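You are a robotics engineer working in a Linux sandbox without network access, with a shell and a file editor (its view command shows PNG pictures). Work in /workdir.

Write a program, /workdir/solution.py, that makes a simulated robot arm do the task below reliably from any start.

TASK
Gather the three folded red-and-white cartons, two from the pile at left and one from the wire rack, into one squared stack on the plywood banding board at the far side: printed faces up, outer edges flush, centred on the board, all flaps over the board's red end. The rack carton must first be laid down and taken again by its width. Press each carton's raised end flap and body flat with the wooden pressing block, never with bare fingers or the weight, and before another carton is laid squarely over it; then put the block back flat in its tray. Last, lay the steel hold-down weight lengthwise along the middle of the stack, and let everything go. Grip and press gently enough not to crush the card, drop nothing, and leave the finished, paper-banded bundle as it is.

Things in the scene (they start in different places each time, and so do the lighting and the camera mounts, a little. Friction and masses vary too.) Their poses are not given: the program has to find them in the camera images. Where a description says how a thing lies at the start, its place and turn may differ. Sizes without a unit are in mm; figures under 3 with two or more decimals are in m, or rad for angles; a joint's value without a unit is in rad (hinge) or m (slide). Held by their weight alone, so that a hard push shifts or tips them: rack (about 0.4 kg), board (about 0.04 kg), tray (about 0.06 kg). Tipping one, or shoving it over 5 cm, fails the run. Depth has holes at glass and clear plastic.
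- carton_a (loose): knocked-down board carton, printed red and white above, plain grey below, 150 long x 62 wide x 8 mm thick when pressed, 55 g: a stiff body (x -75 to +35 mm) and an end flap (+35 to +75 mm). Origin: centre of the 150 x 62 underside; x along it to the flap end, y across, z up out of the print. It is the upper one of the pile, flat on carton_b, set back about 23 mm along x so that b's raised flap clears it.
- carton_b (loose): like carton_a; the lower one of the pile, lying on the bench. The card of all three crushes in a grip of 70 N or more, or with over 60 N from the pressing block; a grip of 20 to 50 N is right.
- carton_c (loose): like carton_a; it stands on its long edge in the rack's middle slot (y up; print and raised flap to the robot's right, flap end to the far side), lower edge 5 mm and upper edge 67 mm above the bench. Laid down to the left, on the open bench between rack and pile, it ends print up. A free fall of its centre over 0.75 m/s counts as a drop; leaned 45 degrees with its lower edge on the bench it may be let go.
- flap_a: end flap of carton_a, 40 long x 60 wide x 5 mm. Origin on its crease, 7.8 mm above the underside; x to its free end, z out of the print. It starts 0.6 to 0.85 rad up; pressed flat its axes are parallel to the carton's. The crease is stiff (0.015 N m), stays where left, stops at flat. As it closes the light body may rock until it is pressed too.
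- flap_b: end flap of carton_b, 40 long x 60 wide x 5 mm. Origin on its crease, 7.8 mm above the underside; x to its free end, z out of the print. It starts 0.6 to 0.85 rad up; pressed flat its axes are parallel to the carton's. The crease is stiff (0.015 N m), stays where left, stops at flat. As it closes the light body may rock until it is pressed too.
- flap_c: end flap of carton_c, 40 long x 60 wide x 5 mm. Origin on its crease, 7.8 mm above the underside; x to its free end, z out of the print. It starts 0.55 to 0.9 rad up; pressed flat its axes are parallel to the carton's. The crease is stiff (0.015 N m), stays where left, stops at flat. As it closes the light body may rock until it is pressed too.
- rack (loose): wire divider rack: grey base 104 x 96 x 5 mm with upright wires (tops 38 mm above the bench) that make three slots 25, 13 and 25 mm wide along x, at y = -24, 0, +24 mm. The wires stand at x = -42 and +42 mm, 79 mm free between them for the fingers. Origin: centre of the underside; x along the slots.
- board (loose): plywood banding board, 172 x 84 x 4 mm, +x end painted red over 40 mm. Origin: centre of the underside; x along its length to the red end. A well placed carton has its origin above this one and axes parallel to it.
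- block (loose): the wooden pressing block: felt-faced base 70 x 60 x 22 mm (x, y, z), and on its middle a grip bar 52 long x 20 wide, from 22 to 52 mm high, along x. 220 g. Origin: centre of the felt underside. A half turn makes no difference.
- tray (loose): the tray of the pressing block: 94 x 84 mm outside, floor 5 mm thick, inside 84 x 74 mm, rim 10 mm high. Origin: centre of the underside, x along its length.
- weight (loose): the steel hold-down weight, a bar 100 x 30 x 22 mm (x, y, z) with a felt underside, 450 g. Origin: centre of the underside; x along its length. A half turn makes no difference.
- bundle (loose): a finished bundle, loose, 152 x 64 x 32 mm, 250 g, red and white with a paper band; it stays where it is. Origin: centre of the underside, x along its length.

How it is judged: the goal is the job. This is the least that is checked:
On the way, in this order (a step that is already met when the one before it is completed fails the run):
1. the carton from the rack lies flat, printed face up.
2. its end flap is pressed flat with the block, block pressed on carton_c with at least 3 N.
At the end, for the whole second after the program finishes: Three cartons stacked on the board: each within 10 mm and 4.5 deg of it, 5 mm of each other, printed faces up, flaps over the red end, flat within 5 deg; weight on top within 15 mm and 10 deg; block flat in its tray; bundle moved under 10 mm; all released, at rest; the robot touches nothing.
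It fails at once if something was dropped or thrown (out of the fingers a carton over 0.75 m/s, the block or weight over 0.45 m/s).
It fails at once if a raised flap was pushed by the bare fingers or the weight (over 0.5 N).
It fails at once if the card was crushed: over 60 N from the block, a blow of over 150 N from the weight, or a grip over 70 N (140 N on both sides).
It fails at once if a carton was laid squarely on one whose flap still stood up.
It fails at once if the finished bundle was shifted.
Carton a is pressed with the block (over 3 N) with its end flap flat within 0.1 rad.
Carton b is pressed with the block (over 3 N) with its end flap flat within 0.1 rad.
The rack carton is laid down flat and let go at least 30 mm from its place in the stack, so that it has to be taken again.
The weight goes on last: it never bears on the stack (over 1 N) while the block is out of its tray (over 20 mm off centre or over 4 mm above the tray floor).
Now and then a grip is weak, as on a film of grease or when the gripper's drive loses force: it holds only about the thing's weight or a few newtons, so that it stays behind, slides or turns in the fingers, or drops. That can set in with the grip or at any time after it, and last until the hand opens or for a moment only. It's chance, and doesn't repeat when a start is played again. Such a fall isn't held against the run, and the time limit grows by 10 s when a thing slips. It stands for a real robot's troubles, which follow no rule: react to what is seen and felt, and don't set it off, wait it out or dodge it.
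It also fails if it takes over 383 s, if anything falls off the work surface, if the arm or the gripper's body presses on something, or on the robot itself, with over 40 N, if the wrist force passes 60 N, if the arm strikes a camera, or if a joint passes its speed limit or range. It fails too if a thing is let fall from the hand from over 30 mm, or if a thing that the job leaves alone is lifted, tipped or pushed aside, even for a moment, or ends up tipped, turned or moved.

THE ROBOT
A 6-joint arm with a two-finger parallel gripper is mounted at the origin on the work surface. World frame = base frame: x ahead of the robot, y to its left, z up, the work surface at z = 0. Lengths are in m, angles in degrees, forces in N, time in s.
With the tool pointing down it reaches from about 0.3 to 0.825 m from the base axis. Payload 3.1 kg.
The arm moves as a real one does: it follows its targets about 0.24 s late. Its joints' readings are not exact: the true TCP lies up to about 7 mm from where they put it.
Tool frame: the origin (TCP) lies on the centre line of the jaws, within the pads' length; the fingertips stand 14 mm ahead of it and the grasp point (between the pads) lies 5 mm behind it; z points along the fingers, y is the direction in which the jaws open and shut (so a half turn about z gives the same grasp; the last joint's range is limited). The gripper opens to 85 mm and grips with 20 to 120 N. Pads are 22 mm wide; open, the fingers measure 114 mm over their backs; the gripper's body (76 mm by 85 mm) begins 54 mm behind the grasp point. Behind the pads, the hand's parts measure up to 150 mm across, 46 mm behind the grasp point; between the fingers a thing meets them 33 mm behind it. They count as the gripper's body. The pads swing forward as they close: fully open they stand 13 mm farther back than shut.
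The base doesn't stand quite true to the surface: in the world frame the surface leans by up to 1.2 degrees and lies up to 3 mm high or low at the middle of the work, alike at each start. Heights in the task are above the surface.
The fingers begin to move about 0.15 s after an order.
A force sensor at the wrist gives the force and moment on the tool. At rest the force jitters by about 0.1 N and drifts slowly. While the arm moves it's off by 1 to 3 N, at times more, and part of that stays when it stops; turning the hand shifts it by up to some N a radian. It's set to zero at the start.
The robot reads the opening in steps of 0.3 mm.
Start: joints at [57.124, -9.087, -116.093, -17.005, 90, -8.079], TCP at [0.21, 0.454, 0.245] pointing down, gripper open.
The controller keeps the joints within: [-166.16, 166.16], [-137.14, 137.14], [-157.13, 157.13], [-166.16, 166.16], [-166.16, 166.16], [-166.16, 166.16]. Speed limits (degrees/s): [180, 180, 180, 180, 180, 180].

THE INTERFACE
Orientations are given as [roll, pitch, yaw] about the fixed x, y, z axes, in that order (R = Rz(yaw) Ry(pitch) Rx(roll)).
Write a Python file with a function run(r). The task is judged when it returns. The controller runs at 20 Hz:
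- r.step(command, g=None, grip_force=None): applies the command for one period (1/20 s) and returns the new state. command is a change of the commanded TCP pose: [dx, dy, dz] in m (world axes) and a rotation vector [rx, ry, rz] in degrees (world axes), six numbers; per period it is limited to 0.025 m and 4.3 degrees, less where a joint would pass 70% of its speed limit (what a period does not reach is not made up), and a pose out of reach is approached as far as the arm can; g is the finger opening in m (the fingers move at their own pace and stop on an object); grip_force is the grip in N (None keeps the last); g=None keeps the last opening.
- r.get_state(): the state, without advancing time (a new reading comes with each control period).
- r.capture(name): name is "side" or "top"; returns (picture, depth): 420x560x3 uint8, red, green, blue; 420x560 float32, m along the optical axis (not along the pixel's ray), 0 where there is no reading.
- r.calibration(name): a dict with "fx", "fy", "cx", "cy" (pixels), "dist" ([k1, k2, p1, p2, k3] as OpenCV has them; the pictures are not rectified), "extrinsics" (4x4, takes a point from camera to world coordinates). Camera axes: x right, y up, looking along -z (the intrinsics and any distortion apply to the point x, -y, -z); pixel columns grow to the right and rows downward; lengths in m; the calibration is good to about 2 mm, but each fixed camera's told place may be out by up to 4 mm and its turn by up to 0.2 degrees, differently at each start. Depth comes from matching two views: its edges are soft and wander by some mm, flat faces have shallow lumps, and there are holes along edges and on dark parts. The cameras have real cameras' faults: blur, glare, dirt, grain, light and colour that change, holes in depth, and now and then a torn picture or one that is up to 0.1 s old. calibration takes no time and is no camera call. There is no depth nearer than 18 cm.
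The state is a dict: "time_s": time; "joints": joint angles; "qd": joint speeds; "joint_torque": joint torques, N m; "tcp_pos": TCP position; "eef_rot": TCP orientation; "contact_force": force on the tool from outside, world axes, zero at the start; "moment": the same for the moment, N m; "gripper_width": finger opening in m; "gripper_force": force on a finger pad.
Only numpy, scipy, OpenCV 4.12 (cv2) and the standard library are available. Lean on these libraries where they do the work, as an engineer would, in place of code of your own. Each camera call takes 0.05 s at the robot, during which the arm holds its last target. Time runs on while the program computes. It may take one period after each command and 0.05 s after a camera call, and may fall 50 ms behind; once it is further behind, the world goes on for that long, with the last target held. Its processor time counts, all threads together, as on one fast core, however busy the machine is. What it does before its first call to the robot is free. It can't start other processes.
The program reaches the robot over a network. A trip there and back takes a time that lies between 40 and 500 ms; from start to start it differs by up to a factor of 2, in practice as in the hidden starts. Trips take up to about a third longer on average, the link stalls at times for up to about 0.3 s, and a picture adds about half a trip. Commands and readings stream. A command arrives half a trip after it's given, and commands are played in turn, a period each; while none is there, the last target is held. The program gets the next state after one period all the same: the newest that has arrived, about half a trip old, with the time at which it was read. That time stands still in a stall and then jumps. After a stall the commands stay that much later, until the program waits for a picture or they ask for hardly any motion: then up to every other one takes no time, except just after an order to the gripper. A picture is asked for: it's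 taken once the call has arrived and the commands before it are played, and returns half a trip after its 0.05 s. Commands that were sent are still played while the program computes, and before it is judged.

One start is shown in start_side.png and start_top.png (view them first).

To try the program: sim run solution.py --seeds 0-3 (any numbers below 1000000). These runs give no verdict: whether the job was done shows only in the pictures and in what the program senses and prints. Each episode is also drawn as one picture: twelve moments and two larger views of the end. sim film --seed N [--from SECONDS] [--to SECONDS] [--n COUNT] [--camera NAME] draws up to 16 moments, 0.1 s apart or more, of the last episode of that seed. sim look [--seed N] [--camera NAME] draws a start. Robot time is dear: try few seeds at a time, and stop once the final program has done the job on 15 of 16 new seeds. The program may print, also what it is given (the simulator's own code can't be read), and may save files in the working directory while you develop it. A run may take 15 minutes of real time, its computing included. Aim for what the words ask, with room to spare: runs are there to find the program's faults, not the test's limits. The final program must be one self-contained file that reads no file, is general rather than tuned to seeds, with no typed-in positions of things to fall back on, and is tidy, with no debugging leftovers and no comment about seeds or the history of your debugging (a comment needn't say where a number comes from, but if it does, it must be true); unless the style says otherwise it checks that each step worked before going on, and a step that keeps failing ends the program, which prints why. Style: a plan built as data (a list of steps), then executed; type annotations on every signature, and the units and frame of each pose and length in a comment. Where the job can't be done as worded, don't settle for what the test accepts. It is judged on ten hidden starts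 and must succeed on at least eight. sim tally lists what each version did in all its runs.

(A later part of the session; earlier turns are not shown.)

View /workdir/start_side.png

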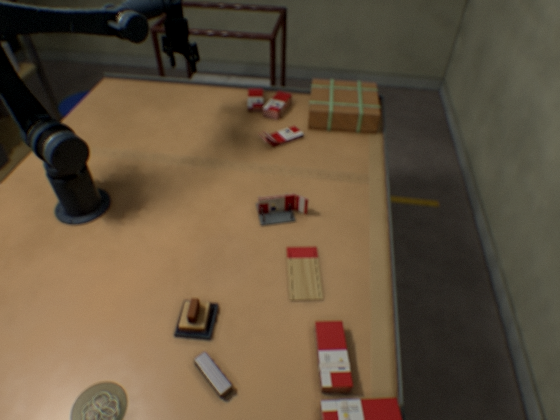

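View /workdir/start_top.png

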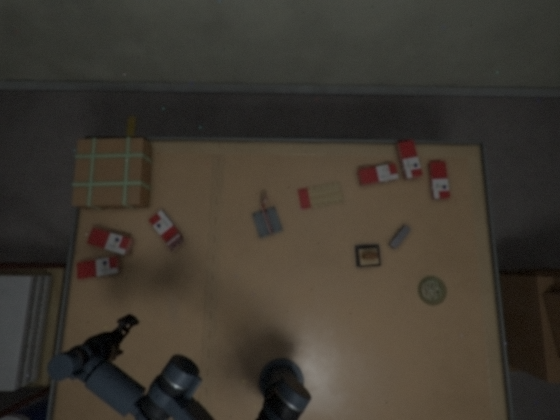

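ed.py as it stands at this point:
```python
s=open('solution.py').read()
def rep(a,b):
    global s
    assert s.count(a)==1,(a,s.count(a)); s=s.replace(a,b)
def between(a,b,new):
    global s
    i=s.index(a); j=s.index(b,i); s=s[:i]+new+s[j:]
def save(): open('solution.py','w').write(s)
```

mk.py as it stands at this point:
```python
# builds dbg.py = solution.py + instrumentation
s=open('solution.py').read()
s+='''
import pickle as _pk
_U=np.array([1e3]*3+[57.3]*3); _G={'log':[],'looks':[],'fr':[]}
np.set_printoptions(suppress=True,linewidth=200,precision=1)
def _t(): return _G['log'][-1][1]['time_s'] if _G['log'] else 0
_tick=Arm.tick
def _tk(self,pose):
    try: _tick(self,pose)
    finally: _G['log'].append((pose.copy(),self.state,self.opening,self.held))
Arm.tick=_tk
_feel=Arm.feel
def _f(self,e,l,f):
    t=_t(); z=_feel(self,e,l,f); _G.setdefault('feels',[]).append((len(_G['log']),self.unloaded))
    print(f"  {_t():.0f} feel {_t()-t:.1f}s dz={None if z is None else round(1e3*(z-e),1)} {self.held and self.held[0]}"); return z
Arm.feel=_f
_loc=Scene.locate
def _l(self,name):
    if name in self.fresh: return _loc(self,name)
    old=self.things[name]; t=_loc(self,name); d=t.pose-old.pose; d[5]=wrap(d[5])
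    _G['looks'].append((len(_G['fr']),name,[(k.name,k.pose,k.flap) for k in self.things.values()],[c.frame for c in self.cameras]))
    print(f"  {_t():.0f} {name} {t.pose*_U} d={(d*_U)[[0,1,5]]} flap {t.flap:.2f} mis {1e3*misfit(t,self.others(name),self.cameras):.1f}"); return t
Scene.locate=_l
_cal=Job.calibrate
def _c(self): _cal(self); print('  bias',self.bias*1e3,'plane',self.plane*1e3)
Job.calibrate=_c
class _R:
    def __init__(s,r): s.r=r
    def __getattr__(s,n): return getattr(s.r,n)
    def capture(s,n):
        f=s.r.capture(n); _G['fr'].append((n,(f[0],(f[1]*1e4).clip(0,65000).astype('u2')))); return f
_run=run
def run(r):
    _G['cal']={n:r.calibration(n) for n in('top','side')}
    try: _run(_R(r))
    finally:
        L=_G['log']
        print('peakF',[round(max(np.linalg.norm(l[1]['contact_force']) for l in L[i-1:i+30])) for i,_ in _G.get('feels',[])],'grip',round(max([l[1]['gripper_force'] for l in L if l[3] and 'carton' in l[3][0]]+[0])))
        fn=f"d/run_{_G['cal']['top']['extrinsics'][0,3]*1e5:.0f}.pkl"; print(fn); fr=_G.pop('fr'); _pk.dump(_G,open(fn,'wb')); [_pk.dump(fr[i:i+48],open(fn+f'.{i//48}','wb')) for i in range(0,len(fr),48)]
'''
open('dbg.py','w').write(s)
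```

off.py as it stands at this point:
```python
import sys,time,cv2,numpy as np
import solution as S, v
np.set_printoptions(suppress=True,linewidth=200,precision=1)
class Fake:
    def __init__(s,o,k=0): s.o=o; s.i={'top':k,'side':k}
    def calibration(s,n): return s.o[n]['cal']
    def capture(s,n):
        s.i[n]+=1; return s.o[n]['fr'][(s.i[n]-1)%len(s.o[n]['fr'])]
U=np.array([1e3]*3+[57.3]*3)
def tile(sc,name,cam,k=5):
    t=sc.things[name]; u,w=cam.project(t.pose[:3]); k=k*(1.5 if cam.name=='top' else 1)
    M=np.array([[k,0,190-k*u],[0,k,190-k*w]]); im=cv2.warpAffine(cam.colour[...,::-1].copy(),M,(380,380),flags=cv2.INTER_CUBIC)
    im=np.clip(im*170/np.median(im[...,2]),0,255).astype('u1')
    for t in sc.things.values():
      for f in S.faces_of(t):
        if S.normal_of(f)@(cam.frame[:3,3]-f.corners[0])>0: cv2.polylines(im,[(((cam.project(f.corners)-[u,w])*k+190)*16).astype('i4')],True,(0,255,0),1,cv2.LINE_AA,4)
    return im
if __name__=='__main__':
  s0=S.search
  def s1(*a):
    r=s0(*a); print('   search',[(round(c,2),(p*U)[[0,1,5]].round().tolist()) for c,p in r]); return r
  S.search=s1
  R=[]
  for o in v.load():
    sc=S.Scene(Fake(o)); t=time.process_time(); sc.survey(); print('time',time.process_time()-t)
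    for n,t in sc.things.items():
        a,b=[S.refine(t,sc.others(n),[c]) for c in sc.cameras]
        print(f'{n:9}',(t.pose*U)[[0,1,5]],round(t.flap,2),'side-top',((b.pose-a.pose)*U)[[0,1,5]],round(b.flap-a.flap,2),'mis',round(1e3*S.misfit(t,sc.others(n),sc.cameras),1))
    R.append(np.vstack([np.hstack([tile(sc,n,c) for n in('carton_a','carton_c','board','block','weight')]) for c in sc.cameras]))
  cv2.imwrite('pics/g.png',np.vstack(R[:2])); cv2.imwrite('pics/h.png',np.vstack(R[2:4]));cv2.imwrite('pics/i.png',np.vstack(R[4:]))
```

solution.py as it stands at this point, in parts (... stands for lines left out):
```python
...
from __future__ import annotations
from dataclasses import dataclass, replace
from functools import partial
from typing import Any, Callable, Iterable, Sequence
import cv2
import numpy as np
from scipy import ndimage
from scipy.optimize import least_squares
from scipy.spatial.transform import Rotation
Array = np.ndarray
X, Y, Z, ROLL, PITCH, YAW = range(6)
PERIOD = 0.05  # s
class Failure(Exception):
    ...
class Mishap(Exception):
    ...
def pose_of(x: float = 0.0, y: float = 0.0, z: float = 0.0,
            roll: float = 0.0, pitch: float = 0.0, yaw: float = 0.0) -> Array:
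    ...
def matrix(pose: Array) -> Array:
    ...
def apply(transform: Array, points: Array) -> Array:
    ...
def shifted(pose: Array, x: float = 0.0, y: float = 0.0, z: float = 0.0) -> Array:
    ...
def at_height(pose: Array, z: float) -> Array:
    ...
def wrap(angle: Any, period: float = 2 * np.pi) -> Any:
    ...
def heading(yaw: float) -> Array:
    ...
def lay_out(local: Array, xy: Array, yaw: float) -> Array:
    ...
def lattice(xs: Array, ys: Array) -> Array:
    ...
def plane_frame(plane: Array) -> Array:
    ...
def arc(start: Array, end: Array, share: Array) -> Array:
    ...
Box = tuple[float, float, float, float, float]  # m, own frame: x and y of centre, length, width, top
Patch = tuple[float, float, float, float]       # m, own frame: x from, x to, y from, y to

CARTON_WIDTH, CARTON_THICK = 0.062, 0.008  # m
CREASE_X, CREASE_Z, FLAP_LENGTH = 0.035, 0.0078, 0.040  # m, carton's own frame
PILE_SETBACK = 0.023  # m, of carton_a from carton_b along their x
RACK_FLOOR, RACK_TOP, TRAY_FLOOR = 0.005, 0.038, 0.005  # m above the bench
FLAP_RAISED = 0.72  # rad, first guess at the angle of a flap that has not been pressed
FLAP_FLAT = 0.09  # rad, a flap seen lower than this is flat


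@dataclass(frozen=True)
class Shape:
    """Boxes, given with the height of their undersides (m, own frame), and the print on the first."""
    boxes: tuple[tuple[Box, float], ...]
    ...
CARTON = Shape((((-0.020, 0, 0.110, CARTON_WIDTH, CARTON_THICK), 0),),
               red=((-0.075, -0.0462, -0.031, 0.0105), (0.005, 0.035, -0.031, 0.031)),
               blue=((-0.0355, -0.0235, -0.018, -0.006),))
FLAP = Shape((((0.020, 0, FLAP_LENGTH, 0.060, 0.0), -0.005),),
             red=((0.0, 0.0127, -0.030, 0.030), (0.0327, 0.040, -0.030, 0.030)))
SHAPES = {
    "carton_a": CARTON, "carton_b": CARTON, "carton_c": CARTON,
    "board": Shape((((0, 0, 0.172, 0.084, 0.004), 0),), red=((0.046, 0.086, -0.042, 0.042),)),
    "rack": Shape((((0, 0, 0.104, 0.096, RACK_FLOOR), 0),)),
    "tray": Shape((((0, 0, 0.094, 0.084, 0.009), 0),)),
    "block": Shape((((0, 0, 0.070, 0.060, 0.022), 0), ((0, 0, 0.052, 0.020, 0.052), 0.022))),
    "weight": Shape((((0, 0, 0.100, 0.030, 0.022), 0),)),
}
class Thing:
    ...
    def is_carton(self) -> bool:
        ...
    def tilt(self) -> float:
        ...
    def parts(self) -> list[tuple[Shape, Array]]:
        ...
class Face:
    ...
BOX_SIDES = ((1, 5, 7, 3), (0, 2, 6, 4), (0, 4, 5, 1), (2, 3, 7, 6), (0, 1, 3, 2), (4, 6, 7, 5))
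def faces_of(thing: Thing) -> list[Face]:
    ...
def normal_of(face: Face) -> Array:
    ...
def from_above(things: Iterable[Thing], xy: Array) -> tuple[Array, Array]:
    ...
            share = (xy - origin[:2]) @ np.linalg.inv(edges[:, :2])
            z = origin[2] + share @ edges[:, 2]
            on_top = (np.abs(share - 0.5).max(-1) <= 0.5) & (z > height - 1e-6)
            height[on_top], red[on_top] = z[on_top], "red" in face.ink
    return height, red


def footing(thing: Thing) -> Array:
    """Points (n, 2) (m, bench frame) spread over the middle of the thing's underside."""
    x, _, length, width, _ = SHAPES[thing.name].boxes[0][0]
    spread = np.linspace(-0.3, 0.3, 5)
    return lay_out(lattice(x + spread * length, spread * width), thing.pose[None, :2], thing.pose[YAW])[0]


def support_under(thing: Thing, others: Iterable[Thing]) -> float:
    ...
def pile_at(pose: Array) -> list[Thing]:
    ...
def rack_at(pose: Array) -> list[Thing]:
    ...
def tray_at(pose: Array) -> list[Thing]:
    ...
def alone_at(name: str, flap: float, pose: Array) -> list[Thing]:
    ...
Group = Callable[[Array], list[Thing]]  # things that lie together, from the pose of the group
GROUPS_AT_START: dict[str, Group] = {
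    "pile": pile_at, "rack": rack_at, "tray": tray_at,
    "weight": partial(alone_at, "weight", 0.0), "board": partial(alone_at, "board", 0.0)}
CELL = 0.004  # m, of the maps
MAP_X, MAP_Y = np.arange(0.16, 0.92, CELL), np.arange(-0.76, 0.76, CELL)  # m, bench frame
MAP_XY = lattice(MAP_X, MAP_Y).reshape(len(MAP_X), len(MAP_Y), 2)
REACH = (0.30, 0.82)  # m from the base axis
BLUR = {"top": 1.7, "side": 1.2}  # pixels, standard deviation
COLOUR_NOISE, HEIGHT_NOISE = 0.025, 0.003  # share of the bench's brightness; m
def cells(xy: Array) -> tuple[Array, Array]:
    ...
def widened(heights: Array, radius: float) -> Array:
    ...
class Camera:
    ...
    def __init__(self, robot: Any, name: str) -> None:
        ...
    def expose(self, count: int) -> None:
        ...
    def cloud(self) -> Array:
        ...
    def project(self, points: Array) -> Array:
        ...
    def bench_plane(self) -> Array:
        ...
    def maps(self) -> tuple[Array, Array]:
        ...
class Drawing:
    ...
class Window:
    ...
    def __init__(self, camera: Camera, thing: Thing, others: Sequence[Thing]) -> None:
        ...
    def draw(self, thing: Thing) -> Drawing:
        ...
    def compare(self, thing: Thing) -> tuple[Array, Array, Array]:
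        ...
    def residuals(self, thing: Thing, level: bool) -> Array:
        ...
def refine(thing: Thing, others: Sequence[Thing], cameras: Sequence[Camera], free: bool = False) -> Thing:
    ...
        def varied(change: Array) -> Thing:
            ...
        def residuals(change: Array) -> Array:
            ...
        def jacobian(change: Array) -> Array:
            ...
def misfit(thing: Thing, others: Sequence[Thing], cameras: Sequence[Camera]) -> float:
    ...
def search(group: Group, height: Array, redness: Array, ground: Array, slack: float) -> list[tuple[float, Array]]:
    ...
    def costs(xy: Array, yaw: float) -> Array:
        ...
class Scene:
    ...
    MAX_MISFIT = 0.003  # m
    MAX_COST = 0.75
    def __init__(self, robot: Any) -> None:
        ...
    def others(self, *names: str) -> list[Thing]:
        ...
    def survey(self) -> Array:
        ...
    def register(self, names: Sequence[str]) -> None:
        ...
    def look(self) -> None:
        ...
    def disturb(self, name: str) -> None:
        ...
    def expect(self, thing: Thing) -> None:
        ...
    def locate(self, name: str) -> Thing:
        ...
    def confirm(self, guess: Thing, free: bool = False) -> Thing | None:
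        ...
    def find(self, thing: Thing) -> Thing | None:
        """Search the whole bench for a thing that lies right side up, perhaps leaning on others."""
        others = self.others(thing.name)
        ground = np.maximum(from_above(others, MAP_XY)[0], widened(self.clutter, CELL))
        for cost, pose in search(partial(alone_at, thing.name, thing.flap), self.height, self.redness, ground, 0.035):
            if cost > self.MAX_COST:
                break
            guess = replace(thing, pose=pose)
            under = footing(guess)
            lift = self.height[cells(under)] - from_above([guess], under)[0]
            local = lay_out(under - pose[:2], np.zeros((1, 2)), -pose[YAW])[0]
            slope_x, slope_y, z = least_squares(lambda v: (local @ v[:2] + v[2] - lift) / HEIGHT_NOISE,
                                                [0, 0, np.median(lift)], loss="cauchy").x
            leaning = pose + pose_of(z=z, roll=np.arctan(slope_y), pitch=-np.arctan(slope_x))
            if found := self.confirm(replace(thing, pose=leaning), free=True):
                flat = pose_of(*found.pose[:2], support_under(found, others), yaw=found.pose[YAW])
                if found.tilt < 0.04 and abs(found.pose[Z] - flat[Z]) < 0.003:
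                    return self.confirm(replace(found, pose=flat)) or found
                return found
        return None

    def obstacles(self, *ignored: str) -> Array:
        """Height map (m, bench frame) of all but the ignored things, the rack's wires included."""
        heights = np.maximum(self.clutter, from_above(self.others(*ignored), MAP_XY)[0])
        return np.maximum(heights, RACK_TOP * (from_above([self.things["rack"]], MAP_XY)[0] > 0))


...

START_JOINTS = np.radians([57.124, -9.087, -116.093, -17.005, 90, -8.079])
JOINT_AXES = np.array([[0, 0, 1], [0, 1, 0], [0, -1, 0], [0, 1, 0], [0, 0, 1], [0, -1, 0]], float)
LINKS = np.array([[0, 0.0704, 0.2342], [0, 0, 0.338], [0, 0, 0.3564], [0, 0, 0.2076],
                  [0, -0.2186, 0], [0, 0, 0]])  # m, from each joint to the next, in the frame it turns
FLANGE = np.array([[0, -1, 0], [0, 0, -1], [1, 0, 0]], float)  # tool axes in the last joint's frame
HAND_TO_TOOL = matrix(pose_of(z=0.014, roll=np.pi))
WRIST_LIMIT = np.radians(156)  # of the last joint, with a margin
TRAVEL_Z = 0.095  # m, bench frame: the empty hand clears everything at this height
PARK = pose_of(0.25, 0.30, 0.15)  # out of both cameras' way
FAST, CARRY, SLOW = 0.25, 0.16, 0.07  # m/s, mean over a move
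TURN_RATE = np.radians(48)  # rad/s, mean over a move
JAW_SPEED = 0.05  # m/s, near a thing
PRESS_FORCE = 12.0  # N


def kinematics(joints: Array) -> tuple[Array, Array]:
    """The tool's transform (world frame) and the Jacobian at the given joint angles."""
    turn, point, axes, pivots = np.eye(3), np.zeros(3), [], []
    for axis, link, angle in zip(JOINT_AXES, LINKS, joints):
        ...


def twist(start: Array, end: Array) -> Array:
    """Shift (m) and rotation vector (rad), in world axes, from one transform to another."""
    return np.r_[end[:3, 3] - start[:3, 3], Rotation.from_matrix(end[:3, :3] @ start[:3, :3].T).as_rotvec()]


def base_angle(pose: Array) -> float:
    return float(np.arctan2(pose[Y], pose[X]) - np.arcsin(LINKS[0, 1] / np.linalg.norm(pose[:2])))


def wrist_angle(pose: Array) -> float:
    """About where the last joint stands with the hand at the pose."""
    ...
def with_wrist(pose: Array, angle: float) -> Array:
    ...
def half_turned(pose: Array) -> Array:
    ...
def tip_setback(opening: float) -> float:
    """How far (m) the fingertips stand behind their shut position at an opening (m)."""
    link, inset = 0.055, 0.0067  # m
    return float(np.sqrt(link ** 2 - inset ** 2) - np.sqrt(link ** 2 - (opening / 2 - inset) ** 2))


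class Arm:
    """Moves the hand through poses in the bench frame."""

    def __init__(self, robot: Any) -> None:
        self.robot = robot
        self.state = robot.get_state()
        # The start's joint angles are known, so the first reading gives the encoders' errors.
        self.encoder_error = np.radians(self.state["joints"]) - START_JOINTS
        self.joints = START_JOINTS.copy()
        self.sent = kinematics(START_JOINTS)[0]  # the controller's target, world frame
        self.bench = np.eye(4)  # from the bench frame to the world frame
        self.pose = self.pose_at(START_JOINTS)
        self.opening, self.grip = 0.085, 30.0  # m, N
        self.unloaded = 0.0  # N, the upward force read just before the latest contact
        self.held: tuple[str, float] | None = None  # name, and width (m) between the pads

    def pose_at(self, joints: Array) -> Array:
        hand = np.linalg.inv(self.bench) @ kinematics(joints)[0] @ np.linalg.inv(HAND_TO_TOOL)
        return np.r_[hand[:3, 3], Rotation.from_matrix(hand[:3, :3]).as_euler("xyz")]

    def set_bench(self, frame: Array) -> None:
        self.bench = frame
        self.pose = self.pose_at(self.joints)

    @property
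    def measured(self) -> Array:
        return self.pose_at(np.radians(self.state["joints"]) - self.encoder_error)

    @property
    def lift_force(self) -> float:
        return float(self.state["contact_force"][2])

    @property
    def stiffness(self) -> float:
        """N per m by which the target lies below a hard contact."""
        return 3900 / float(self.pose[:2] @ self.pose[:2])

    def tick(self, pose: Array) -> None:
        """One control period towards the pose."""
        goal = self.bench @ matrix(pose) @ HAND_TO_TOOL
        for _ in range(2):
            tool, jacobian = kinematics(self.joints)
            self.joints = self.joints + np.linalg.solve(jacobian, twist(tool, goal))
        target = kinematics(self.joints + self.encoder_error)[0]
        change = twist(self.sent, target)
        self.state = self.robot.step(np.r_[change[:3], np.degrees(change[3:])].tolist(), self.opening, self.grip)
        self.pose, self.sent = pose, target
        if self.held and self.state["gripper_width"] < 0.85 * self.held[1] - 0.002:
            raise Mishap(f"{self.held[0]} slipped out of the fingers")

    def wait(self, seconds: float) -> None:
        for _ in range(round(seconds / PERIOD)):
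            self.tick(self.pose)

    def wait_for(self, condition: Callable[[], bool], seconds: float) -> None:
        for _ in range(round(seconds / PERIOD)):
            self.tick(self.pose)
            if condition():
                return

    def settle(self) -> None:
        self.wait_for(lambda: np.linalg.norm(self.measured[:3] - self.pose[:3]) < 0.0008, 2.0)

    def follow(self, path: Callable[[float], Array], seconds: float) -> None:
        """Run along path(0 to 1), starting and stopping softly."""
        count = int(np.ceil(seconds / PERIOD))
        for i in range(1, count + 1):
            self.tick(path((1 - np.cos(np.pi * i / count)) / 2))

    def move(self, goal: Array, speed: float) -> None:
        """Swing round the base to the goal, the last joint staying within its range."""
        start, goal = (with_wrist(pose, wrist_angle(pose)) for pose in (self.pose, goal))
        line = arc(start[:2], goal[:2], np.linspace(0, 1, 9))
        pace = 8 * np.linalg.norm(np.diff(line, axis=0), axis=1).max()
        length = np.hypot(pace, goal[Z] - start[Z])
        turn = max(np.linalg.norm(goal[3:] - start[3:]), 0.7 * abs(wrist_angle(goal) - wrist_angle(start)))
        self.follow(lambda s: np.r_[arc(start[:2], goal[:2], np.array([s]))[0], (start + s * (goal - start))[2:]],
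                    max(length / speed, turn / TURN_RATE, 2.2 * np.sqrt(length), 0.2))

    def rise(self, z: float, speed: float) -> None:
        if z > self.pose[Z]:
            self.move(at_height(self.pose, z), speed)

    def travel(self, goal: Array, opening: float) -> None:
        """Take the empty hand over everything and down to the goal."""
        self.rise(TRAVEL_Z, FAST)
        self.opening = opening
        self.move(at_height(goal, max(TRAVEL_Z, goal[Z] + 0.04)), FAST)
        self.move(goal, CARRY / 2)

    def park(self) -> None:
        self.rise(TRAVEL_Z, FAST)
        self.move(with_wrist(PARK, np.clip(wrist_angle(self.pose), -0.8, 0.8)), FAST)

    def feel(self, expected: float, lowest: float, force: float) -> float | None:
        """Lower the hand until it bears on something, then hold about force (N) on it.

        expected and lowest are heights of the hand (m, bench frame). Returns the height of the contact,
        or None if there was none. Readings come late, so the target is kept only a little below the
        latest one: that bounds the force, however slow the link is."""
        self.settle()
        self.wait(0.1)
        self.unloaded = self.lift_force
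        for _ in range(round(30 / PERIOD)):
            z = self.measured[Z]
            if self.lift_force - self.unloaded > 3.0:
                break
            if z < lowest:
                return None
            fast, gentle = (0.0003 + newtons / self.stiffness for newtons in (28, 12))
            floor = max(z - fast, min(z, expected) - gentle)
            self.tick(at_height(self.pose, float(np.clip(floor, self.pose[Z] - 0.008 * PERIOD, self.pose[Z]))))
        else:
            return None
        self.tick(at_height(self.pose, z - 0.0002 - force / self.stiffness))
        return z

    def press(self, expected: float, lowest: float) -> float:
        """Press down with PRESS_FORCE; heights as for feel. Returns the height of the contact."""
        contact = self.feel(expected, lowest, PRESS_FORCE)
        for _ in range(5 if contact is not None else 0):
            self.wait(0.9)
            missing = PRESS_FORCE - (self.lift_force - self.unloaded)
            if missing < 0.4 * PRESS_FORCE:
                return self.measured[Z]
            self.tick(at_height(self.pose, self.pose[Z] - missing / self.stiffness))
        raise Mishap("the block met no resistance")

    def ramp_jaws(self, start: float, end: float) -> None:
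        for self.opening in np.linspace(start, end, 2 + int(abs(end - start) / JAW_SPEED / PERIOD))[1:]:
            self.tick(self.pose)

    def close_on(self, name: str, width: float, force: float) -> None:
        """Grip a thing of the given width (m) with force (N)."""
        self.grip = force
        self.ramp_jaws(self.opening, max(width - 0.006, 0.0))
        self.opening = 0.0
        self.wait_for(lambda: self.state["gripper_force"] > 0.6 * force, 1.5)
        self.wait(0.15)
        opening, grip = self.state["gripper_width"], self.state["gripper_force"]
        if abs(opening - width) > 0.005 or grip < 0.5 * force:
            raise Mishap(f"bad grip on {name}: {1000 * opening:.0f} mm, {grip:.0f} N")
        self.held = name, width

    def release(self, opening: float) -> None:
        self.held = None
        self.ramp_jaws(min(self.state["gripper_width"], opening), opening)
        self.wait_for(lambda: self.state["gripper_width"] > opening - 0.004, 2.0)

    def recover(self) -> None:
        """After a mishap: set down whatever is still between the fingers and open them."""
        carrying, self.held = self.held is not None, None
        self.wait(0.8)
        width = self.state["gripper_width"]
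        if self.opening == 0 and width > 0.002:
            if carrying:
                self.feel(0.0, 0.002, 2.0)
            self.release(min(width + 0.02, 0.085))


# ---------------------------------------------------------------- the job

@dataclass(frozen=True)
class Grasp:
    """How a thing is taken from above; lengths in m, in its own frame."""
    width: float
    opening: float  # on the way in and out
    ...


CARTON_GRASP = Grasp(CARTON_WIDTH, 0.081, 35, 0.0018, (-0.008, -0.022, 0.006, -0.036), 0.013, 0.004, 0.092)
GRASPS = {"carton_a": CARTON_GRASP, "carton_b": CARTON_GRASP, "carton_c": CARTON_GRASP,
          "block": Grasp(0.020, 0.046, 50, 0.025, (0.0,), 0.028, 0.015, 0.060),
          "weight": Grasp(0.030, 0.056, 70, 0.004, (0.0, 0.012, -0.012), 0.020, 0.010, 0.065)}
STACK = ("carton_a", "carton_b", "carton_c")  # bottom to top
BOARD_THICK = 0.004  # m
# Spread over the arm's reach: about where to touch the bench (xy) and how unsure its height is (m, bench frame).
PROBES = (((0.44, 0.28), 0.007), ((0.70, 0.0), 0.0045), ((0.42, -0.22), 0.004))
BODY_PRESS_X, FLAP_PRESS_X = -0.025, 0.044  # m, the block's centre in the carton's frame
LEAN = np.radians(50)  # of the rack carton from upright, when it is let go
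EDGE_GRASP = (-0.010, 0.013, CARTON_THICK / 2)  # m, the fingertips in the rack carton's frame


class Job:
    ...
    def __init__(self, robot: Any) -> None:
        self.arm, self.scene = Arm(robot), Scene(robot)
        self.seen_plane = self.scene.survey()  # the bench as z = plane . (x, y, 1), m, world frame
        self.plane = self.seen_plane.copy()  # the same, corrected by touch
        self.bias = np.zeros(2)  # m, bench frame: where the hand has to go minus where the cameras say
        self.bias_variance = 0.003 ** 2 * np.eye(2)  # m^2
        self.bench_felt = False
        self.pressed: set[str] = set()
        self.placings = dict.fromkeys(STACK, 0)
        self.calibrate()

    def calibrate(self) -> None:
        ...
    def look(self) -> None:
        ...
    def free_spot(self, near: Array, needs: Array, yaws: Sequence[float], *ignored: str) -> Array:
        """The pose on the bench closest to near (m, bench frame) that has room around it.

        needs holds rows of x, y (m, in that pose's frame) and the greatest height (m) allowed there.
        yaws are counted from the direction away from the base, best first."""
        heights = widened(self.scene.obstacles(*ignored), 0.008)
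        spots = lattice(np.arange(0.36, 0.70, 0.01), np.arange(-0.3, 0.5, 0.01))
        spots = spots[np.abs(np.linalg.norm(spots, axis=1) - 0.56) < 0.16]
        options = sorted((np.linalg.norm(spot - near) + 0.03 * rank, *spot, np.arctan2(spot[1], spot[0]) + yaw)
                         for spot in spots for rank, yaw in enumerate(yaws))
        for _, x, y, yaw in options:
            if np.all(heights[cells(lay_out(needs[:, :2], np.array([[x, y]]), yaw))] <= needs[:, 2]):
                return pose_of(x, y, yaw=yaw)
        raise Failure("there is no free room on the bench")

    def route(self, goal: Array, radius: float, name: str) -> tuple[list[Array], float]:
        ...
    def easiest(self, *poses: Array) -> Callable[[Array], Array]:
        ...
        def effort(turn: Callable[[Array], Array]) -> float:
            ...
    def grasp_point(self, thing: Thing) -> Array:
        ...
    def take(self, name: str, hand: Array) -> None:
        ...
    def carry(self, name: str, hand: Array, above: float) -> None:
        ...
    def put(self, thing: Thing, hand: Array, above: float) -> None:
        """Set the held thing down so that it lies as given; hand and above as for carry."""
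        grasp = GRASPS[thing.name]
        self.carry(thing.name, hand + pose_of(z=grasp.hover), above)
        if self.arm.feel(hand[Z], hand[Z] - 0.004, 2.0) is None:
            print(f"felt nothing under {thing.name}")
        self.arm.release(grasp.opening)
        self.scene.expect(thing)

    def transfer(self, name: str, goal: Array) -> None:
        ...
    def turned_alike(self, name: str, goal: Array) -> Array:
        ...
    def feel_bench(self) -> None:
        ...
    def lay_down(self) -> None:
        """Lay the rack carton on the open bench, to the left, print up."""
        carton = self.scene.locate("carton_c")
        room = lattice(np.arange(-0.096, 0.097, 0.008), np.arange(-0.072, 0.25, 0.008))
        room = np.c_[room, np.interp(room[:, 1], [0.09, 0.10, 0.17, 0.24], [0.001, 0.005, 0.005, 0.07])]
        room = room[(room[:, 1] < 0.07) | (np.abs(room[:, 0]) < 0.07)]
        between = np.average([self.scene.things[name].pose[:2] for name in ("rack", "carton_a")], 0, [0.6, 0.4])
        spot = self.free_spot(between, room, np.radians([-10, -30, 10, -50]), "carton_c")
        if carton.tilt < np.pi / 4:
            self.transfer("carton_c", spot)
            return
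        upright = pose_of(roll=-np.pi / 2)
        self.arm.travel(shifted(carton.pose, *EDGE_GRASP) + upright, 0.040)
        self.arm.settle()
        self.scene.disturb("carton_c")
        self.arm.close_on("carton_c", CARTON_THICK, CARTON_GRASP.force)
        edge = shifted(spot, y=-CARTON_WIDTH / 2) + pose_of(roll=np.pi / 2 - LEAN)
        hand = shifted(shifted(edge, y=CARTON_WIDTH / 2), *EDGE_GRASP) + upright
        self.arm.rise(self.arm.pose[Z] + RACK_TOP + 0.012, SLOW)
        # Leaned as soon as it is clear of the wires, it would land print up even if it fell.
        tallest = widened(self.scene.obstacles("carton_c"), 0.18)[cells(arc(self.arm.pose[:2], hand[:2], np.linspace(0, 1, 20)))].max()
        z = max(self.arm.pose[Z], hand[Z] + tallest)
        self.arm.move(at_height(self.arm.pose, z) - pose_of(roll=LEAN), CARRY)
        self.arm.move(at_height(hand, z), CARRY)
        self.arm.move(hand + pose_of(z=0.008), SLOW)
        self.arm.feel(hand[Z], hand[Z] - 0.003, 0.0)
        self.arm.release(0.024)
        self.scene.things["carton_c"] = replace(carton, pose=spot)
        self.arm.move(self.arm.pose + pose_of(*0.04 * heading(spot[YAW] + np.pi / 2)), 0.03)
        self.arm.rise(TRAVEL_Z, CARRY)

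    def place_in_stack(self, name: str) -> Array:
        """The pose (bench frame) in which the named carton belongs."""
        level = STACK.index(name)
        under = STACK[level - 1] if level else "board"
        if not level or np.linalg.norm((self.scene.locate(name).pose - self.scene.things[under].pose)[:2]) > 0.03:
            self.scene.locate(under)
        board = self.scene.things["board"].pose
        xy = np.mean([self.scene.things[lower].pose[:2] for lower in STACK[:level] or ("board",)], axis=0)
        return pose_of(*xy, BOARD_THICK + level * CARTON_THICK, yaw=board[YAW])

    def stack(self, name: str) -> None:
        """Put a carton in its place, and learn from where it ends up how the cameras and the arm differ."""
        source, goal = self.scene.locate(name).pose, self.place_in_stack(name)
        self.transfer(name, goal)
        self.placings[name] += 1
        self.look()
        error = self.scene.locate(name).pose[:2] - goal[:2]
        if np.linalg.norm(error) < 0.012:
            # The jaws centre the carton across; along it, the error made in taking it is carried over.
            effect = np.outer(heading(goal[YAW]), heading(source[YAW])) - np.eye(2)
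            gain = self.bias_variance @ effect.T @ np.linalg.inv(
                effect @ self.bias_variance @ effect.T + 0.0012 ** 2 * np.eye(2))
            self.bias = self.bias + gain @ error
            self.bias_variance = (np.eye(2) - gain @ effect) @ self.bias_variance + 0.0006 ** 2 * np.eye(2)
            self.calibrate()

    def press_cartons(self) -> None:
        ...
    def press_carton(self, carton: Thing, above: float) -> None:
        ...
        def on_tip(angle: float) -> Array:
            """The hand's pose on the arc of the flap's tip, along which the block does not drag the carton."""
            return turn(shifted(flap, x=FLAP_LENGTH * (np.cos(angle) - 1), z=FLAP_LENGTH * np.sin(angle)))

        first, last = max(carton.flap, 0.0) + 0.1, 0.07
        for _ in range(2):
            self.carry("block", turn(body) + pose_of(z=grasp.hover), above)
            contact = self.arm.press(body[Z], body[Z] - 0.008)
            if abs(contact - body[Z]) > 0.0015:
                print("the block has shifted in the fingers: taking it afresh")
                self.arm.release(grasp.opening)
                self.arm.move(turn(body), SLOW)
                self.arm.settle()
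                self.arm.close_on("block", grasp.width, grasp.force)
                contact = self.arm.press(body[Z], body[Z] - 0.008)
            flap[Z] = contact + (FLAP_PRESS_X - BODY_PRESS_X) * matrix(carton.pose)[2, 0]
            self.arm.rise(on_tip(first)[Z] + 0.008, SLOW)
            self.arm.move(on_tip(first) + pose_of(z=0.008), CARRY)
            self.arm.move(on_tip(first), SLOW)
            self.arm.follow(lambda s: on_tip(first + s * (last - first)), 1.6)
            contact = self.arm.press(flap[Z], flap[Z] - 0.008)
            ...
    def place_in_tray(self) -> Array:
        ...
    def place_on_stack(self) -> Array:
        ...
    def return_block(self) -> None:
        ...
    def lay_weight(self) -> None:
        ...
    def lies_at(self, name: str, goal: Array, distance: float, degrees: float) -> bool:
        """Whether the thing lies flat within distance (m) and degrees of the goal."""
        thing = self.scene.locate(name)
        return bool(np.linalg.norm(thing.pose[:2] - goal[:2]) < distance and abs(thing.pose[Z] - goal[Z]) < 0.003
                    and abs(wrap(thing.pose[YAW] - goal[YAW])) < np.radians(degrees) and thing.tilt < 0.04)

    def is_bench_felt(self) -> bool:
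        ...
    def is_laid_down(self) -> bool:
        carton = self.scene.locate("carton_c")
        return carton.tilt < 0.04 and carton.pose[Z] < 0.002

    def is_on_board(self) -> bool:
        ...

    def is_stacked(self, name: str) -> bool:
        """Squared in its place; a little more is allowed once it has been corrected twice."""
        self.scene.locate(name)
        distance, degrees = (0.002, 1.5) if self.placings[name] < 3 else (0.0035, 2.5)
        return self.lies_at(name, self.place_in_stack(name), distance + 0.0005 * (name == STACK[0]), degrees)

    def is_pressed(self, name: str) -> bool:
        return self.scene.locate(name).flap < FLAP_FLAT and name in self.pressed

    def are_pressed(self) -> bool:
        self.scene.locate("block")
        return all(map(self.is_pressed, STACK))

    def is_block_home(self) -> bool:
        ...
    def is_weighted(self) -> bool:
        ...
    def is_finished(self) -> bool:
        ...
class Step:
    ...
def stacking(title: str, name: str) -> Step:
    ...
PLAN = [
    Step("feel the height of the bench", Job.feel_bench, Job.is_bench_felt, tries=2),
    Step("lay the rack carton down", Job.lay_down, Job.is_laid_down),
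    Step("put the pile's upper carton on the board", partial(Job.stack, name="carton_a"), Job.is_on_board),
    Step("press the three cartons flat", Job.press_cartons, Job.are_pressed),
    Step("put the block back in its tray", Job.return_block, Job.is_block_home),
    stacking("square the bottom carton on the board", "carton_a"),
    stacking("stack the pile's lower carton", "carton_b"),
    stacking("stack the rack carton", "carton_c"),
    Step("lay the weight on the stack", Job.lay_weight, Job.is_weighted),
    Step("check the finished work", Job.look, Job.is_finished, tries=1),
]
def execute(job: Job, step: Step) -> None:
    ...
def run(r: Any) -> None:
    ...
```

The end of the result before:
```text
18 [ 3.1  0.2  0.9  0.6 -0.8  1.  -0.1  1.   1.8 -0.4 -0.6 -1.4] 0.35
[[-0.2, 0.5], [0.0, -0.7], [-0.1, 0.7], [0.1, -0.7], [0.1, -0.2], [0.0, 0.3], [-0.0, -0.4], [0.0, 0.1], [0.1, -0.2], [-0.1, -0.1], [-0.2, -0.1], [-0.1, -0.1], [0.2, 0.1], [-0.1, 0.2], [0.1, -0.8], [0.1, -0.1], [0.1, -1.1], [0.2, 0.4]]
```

```bash
cd /workdir; python3 - <<'E'
from ed import *
rep("WRIST_LIMIT =","SHORTFALL = 0.0035  # m by which the cameras see the hand nearer the base than the corrected joints put it\nWRIST_LIMIT =")
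rep('''        return np.r_[hand[:3, 3], Rotation.from_matrix(hand[:3, :3]).as_euler("xyz")]
''','''        return outwards(np.r_[hand[:3, 3], Rotation.from_matrix(hand[:3, :3]).as_euler("xyz")], -SHORTFALL)
''')
rep("self.bench @ matrix(pose) @ HAND_TO_TOOL","self.bench @ matrix(outwards(pose, SHORTFALL)) @ HAND_TO_TOOL")
rep('''def base_angle(''','''def outwards(pose: Array, distance: float) -> Array:
    """The pose moved away from the base axis by distance (m)."""
    return np.r_[pose[:2] * (1 + distance / np.linalg.norm(pose[:2])), pose[2:]]


def base_angle(''')
rep("0.003 ** 2 * np.eye(2)  # m^2","0.002 ** 2 * np.eye(2)  # m^2")
rep("+ 0.0006 ** 2","+ 0.0004 ** 2")
between("    def feel(self","    def ramp_jaws",'''    def feel(self, expected: float, lowest: float, hold: float, notice: float = 3.0) -> float | None:
        """Lower the hand until it bears on something with notice (N), then keep about hold (N) on it.

        expected and lowest are heights of the hand (m, bench frame). Returns the height of the contact,
        or None if there was none. Readings come late, so the target is kept only a little below the
        latest one: that bounds the force, however slow the link is."""
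        self.settle()
        self.wait(0.1)
        unloaded = self.lift_force
        fast, gentle = (0.0003 + newtons / self.stiffness for newtons in (28, 12))  # m
        for _ in range(round(40 / PERIOD)):
            z = self.measured[Z]
            if self.lift_force - unloaded > notice:
                self.tick(at_height(self.pose, z - 0.0002 - hold / self.stiffness))
                return z
            if z < lowest:
                break
            floor = max(z - fast, min(z, expected) - gentle)
            self.tick(at_height(self.pose, float(np.clip(floor, self.pose[Z] - 0.008 * PERIOD, self.pose[Z]))))
        return None

    def press(self, expected: float) -> float:
        """Press down briefly; expected and the result are heights of the hand (m, bench frame) at contact."""
        contact = self.feel(expected, expected - 0.008, PRESS_FORCE, 0.6 * PRESS_FORCE)
        if contact is None:
            raise Mishap("the block met no resistance")
        self.wait(0.6)
        return contact

''')
rep('        self.unloaded = 0.0  # N, the upward force read just before the latest contact\n','')
rep("PRESS_FORCE = 12.0","PRESS_FORCE = 14.0")
rep('''            contact = self.arm.press(body[Z], body[Z] - 0.008)
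            if abs''','''            contact = self.arm.press(body[Z])
            if abs''')
rep('''                self.arm.release(grasp.opening)
''','''                self.arm.release(grasp.width + LET_GO)
''')
rep('''                contact = self.arm.press(body[Z], body[Z] - 0.008)
''','''                self.arm.rise(body[Z] + 0.003, SLOW)
                contact = self.arm.press(body[Z])
''')
rep("self.arm.press(flap[Z], flap[Z] - 0.008)","self.arm.press(flap[Z])")
rep("        self.arm.release(grasp.opening)\n","        self.arm.release(grasp.width + LET_GO)\n")
rep("    opening: float  # on the way in and out","    opening: float  # on the way in")
rep("BOARD_THICK = 0.004  # m\n","BOARD_THICK = 0.004  # m\nLET_GO = 0.014  # m by which the fingers open to release a thing\n")
rep("self.arm.release(0.024)","self.arm.release(CARTON_THICK + LET_GO)")
rep('''                if found.tilt < 0.04 and abs(found.pose[Z] - flat[Z]) < 0.003:
''','''                even = np.abs(ground[cells(footing(found, 0.45))] - flat[Z]).max() < 0.001
                if found.tilt < (0.15 if even else LEVEL) and abs(found.pose[Z] - flat[Z]) < 0.003:
''')
rep('''def footing(thing: Thing) -> Array:
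    """Points (n, 2) (m, bench frame) spread over the middle of the thing's underside."""''','''def footing(thing: Thing, extent: float = 0.3) -> Array:
    """Points (n, 2) (m, bench frame) under the thing, up to extent times its size from its middle."""''')
rep("np.linspace(-0.3, 0.3, 5)","np.linspace(-extent, extent, 5)")
rep("FLAP_FLAT =","LEVEL = 0.04  # rad, a thing seen tilted less than this lies flat\nFLAP_FLAT =")
rep("thing.tilt < 0.04","thing.tilt < LEVEL"); rep("carton.tilt < 0.04","carton.tilt < LEVEL")
rep('''        return np.maximum(heights, RACK_TOP * (from_above([self.things["rack"]], MAP_XY)[0] > 0))
''','''        rack = self.things["rack"].pose
        wires = lattice(np.r_[-0.046:-0.037:0.002, 0.038:0.047:0.002], np.arange(-0.044, 0.045, 0.002))  # m, own frame
        under = cells(lay_out(wires, rack[None, :2], rack[YAW]))
        heights[under] = np.maximum(heights[under], RACK_TOP)
        return heights
''')
between("        board = self.scene.things[\"board\"].pose\n","\n    def stack(",'''        lower = np.array([self.scene.things[other].pose for other in STACK[:level] or ("board",)])
        yaw = lower[0, YAW] + wrap(lower[:, YAW] - lower[0, YAW]).mean()
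        return pose_of(*lower[:, :2].mean(0), BOARD_THICK + level * CARTON_THICK, yaw=yaw)
''')
between('        """Squared in its place;',"\n    def is_pressed",'''        """Squared in its place; a little more is allowed after two corrections or when time is short."""
        self.scene.locate(name)
        lenient = self.placings[name] > 2 or self.arm.state["time_s"] > HURRY
        distance, degrees = (0.0035, 2.5) if lenient else (0.003, 2.0) if name == STACK[0] else (0.002, 1.5)
        return self.lies_at(name, self.place_in_stack(name), distance, degrees)
''')
rep("LET_GO = ","HURRY = 280.0  # s, after which no time is spent on the finest corrections\nLET_GO = ")
rep("(np.linalg.norm(spot - near) + 0.03 * rank, *spot,","(np.linalg.norm(spot - near) + 0.03 * rank, *spot,")
rep('''        between = np.average([self.scene.things[name].pose[:2] for name in ("rack", "carton_a")], 0, [0.6, 0.4])
''','''        between = np.mean([self.scene.things[name].pose[:2] for name in ("rack", "carton_a")], axis=0)
''')
rep("np.abs(np.linalg.norm(spots, axis=1) - 0.56) < 0.16","np.abs(np.linalg.norm(spots, axis=1) - 0.57) < 0.16")
save()
s=open('mk.py').read()
s=s.replace("self.unloaded","0")
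s=s.replace("def _f(self,e,l,f):","def _f(self,e,l,*f):").replace("_feel(self,e,l,f)","_feel(self,e,l,*f)")
s=s.replace('''_tick=Arm.tick
def _tk(self,pose):
    try: _tick(self,pose)
    finally: _G''','''_tick=Arm.tick; _I={'n':{},'prev':None,'t':0,'until':0}
def _tk(self,pose):
    if self.held and not _I['prev']: _I['n'][self.held[0]]=_I['n'].get(self.held[0],0)+1; _I['t']=0
    _I['prev']=self.held; _I['t']+=1; keep=self.opening
    if self.held and (self.held[0],_I['n'][self.held[0]],_I['t']) in INJ: _I['until']=len(_G['log'])+7; _I['w']=self.held[1]+.008; print('  INJECT',self.held[0],self.pose*_U)
    if len(_G['log'])<_I['until']: self.opening=_I['w']
    try: _tick(self,pose)
    finally: self.opening=keep; _G''')
s=s.replace("open('dbg.py','w').write(s)","import sys\nopen(sys.argv[1] if len(sys.argv)>1 else 'dbg.py','w').write(s+'\\nINJ='+(sys.argv[2] if len(sys.argv)>2 else '[]')+'\\n')")
open('mk.py','w').write(s)
E
python3 mk.py; python3 mk.py inj1.py "[('carton_c',1,52),('carton_a',1,50),('carton_b',1,66),('weight',1,40)]"; python3 mk.py inj2.py "[('carton_c',1,8),('block',1,45),('carton_a',1,22)]"
(sim run inj1.py --seeds 20 > i1.txt 2>&1 &  sim run inj2.py --seeds 21 > i2.txt 2>&1; wait); cat i1.txt i2.txt | cut -c1-140
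```

```text
seed 20: ran (320.97 s, 7.46 s of it while the program computed)
  peaks (forces smoothed over 0.04 s; joint_speed as a share of its limit): {'wrist_N': 26.96, 'joint_speed': 0.47}
  printed:
      bias [0. 0.] plane [-12.3 -12.7  11.6]
      18 feel 6.5s dz=-6.7 None
      bias [0. 0.] plane [-12.3 -12.7  11.9]
      27 feel 5.2s dz=-5.2 None
      bias [0. 0.] plane [-13.2 -10.5  11.7]
      35 feel 4.9s dz=-4.0 None
      bias [0. 0.] plane [-13.3 -10.5  11.7]
       35 s  done: feel the height of the bench
      INJECT carton_c [557.5  -5.7  99.  -50.    0.    4.1]
       44 s  mishap: carton_c slipped out of the fingers
      47 carton_c [561.5  33.4   0.    0.    0.    2.8] d=[-46.5 132.6  -2.3] flap 0.64 mis 3.1
       47 s  done: lay the rack carton down
      47 carton_a [555.7 333.9   8.    0.    0.    1.6] d=[0. 0. 0.] flap 0.64 mis 1.3
      47 board [670.3  83.1   0.    0.    0.   89.2] d=[14.1 -1.1 11.6] flap 0.00 mis 1.6
      INJECT carton_a [637.  129.4  47.    0.    0.   73.5]
       60 s  mishap: carton_a slipped out of the fingers
      64 carton_a [642.3 141.5   4.    0.    0.   74.7] d=[  86.6 -192.5   73.1] flap 0.61 mis 1.3
      64 board [675.7  77.8   0.    0.    0.   95.4] d=[ 5.3 -5.3  6.2] flap 0.00 mis 2.1
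      80 feel 5.2s dz=0.7 carton_a
      84 carton_a [676.5  77.1   4.    0.    0.   94.7] d=[ 0.8 -0.7 -0.7] flap 0.63 mis 1.1
      bias [-0.7  0. ] plane [-13.3 -10.5  11.7]
      84 board [670.8  83.6   0.    0.    0.   88.4] d=[-4.9  5.8 -7. ] flap 0.00 mis 0.5
      101 feel 4.9s dz=0.7 carton_a
      105 carton_a [671.1  83.7   4.    0.    0.   88.2] d=[ 0.2  0.1 -0.2] flap 0.62 mis 0.7
      bias [-0.8  0.1] plane [-13.3 -10.5  11.7]
      105 board [669.1  86.2   0.    0.    0.   88. ] d=[-1.7  2.6 -0.3] flap 0.00 mis 1.8
      105 s  done: put the pile's upper carton on the board
      105 block [ 555.7 -370.4    5.     0.     0.   -98.6] d=[ 0.  -0.  -0.1] flap 0.00 mis 0.9
      105 carton_b [575.3 337.2   0.    0.    0.    4.3] d=[-1.8 -5.2  3.6] flap 0.77 mis 1.1
      105 carton_c [556.2  30.5   0.    0.    0.    4.3] d=[-5.3 -3.   1.5] flap 0.63 mis 1.2
      105 tray [ 557.2 -372.9    0.     0.     0.   -99.4] d=[ 0.   0.1 -0.1] flap 0.00 mis 1.4
      129 feel 9.1s dz=0.3 block
      136 feel 3.2s dz=-0.2 block
      149 feel 9.8s dz=0.7 block
      157 feel 4.1s dz=-0.7 block
      172 feel 12.0s dz=0.8 block
      178 feel 2.6s dz=0.8 block
      193 feel 8.8s dz=0.7 block
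      199 block [ 557.  -376.6    5.     0.     0.  -100. ] d=[-0.1 -3.7 -0.5] flap 0.00 mis 0.9
      199 carton_a [670.8  83.5   4.    0.    0.   88.7] d=[-0.3 -0.2  0.5] flap 0.03 mis 0.8
      199 carton_b [571.6 334.6   0.    0.    0.    4.9] d=[-3.7 -2.6  0.7] flap -0.01 mis 1.0
      199 carton_c [557.6  30.7   0.    0.    0.    4.9] d=[1.4 0.3 0.6] flap 0.05 mis 1.5
      199 s  done: press the three cartons flat
      199 tray [ 557.  -373.     0.     0.     0.   -99.3] d=[-0.2 -0.1  0.2] flap 0.00 mis 1.8
      199 s  done: put the block back in its tray
      199 board [673.   83.6   0.    0.    0.   92.2] d=[ 3.9 -2.7  4.1] flap 0.00 mis 3.3
      215 feel 5.2s dz=0.7 carton_a
      219 carton_a [673.   83.6   4.    0.    0.   92.1] d=[-0.   0.  -0.1] flap 0.02 mis 1.0
      bias [-0.8  0.1] plane [-13.3 -10.5  11.7]
      219 board [672.2  84.    0.    0.    0.   92.4] d=[-0.8  0.4  0.2] flap 0.00 mis 2.4
      219 s  done: square the bottom carton on the board
      219 carton_b [571.6 334.6   0.    0.    0.    5. ] d=[0. 0. 0.] flap -0.02 mis 0.7
      229 s  mishap: carton_b slipped out of the fingers
      232 carton_b [570.6 365.2   0.    0.    0.    8.1] d=[-1.  30.6  3.2] flap 0.00 mis 0.9
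      232 carton_a [673.   83.6   4.    0.    0.   92.1] d=[-0. -0.  0.] flap 0.02 mis 1.1
      249 feel 5.0s dz=1.9 carton_b
      253 carton_b [673.7  83.1  12.    0.    0.   91.2] d=[ 0.8 -0.5 -0.9] flap 0.03 mis 0.9
      bias [-1.   0.3] plane [-13.3 -10.5  11.7]
      253 s  done: stack the pile's lower carton
      253 carton_c [557.2  30.7   0.    0.    0.    4.8] d=[-0.3 -0.  -0.1] flap 0.06 mis 1.5
      270 feel 5.2s dz=-0.2 carton_c
      274 carton_c [673.3  83.8  20.    0.    0.   90.9] d=[-0.   0.5 -0.8] flap 0.02 mis 0.7
      bias [-1.  0.] plane [-13.3 -10.5  11.7]
      274 s  done: stack the rack carton
      274 weight [ 442.4 -308.2    0.     0.     0.    47.3] d=[0.1 0.  0. ] flap 0.00 mis 1.1
      INJECT weight [ 469.  -108.5   51.8    0.     0.    68.2]
      288 s  mishap: weight slipped out of the fingers
      291 weight [ 471.2 -102.1    0.     0.     0.    69.2] d=[ 28.8 206.1  21.9] flap 0.00 mis 2.3
      311 feel 6.8s dz=0.2 weight
      315 weight [675.   84.3  28.    0.    0.   90.9] d=[1.7 0.5 0. ] flap 0.00 mis 1.7
      315 s  done: lay the weight on the stack
      315 carton_c [672.7  84.   20.    0.    0.   91.7] d=[-0.6  0.2  0.8] flap -0.01 mis 0.8
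      315 tray [ 556.9 -373.1    0.     0.     0.   -99.3] d=[-0.1 -0.1 -0. ] flap 0.00 mis 1.4
      315 block [ 557.  -376.6    5.     0.     0.   -99.8] d=[-0.  -0.   0.1] flap 0.00 mis 0.8
      315 s  done: check the finished work
    peakF [20, 25, 23, 11, 11, 8, 9, 9, 8, 10, 8, 8, 12, 14, 8, 8] grip 38
    d/run_44328.pkl
seed 20 drawn, picture: /workdir/pics/film_18_20.png
1 run
seed 21: stopped at 403.01 s: out of time (403.01 s, 7.03 s of it while the program computed)
  peaks (forces smoothed over 0.04 s; joint_speed as a share of its limit): {'wrist_N': 27.76, 'joint_speed': 0.38}
  printed:
      bias [0. 0.] plane [-12.2  -8.    8. ]
      16 feel 4.7s dz=-4.5 None
      bias [0. 0.] plane [-12.2  -8.   10.5]
      24 feel 4.0s dz=-4.2 None
      bias [0. 0.] plane [-11.6  -8.8  10.5]
      31 feel 4.0s dz=-3.0 None
      bias [0. 0.] plane [-13.6 -10.4  11.8]
       32 s  done: feel the height of the bench
      INJECT carton_c [569.7 -47.3  71.4   0.    0.  -10.5]
       39 s  mishap: carton_c slipped out of the fingers
      42 carton_c [576.3 -48.1  36.   90.    0.  -10.5] d=[-4.  -2.9  0. ] flap 0.70 mis 0.8
      60 feel 3.8s dz=0.1 carton_c
      65 carton_c [662.4 255.8   0.    0.    0.   10.5] d=[ 2.4 -4.2 -1. ] flap 0.65 mis 0.8
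       65 s  done: lay the rack carton down
      65 carton_a [458.8 223.7   8.    0.    0.   33.7] d=[ 0.1 -0.1 -0.2] flap 0.68 mis 1.0
      65 board [706.2  88.6   0.    0.    0.   73.4] d=[0.  0.1 0.1] flap 0.00 mis 0.7
      INJECT carton_a [450.9 159.9  44.5   0.    0.   37.1]
       76 s  mishap: carton_a slipped out of the fingers
      79 carton_a [458.7 166.6   5.6   9.3  -0.2  40.1] d=[ -0.1 -57.2   6.3] flap 0.63 mis 0.9
      79 board [706.2  88.5   0.    0.    0.   73.3] d=[-0.  -0.1 -0.1] flap 0.00 mis 0.6
      95 feel 4.6s dz=1.3 carton_a
      99 carton_a [706.9  88.2   4.    0.    0.   73. ] d=[ 0.7 -0.4 -0.3] flap 0.64 mis 0.7
      bias [-0.5  0.1] plane [-13.6 -10.4  11.8]
      99 board [707.   87.7   0.    0.    0.   73.7] d=[ 0.8 -0.8  0.4] flap 0.00 mis 1.0
       99 s  done: put the pile's upper carton on the board
      99 block [ 467.2 -346.3    5.     0.     0.   -86.8] d=[-0.1  0.1 -0.4] flap 0.00 mis 1.0
      99 carton_b [478.  239.6   0.    0.    0.   34. ] d=[-0.5 -3.6  2.6] flap 0.77 mis 1.0
      99 carton_c [662.4 255.7   0.    0.    0.   10.6] d=[ 0.1 -0.1  0.1] flap 0.66 mis 0.8
      99 tray [ 467.2 -347.2    0.     0.     0.   -85.3] d=[ 0.   0.1 -0.1] flap 0.00 mis 0.7
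      INJECT block [ 597.6 -201.4   77.3    0.     0.   -95.4]
      113 s  mishap: block slipped out of the fingers
      117 block [ 599.9 -196.     0.     0.     0.    84.3] d=[132.7 150.3 171. ] flap 0.00 mis 0.8
      117 carton_a [707.   88.1   4.    0.    0.   72.9] d=[ 0.1 -0.  -0.1] flap 0.64 mis 0.8
      117 carton_b [478.  239.6   0.    0.    0.   34. ] d=[-0.  0. -0.] flap 0.76 mis 1.0
      117 carton_c [662.4 255.6   0.    0.    0.   10.6] d=[-0.1 -0.  -0. ] flap 0.64 mis 0.9
      117 tray [ 467.2 -347.5    0.     0.     0.   -85. ] d=[ 0.  -0.3  0.3] flap 0.00 mis 2.9
      139 feel 8.8s dz=0.3 block
      146 feel 3.3s dz=-0.2 block
      163 feel 13.1s dz=0.5 block
      208 feel 40.9s dz=None block
      208 s  mishap: the block met no resistance
      211 feel 2.9s dz=33.6 None
      214 block [ 515.5  264.2    7.8    1.6    0.5 -146.8] d=[-84.4 460.1 129. ] flap 0.00 mis 0.9
      214 carton_a [702.8  87.6   4.    0.    0.   73.4] d=[-4.2 -0.6  0.5] flap 0.02 mis 0.4
      214 carton_b [478.6 240.5   0.    0.    0.   34.7] d=[0.6 0.9 0.7] flap -0.20 mis 1.1
      214 carton_c [662.4 255.6   0.    0.    0.   10.6] d=[ 0. -0.  0.] flap 0.65 mis 0.7
      214 tray [ 467.2 -347.3    0.     0.     0.   -85. ] d=[-0.   0.2 -0. ] flap 0.00 mis 3.2
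      237 feel 12.5s dz=0.6 block
      244 feel 3.6s dz=-0.6 block
      254 feel 8.7s dz=0.4 block
      299 feel 40.8s dz=None block
      299 s  mishap: the block met no resistance
      303 feel 3.0s dz=33.0 None
      307 block [ 706.9  263.8    6.3    1.4    0.2 -171.4] d=[191.4  -0.4 -24.6] flap 0.00 mis 1.3
      307 carton_a [702.7  87.6   4.    0.    0.   73.5] d=[-0.1 -0.   0. ] flap 0.02 mis 0.8
      307 carton_b [477.4 239.2   0.    0.    0.   34.1] d=[-1.2 -1.3 -0.6] flap 0.04 mis 0.9
      307 carton_c [662.9 256.8   0.    0.    0.   10.7] d=[0.5 1.1 0.2] flap -0.23 mis 0.9
      307 tray [ 467.2 -347.3    0.     0.     0.   -85.1] d=[ 0. -0. -0.] flap 0.00 mis 3.2
      328 feel 10.4s dz=-3.2 block
    the block has shifted in the fingers: taking it afresh
      339 feel 6.1s dz=-3.2 block
      344 feel 1.2s dz=3.3 block
      354 feel 8.8s dz=0.4 block
      398 feel 40.1s dz=None block
      398 s  mishap: the block met no resistance
      402 feel 3.1s dz=33.5 None
    peakF [28, 27, 27, 7, 11, 8, 10, 10, 7, 13, 11, 8, 9, 7, 14, 11, 10, 16, 9, 7, 13] grip 38
    d/run_44264.pkl
seed 21 drawn, picture: /workdir/pics/film_19_21.png
1 run
```

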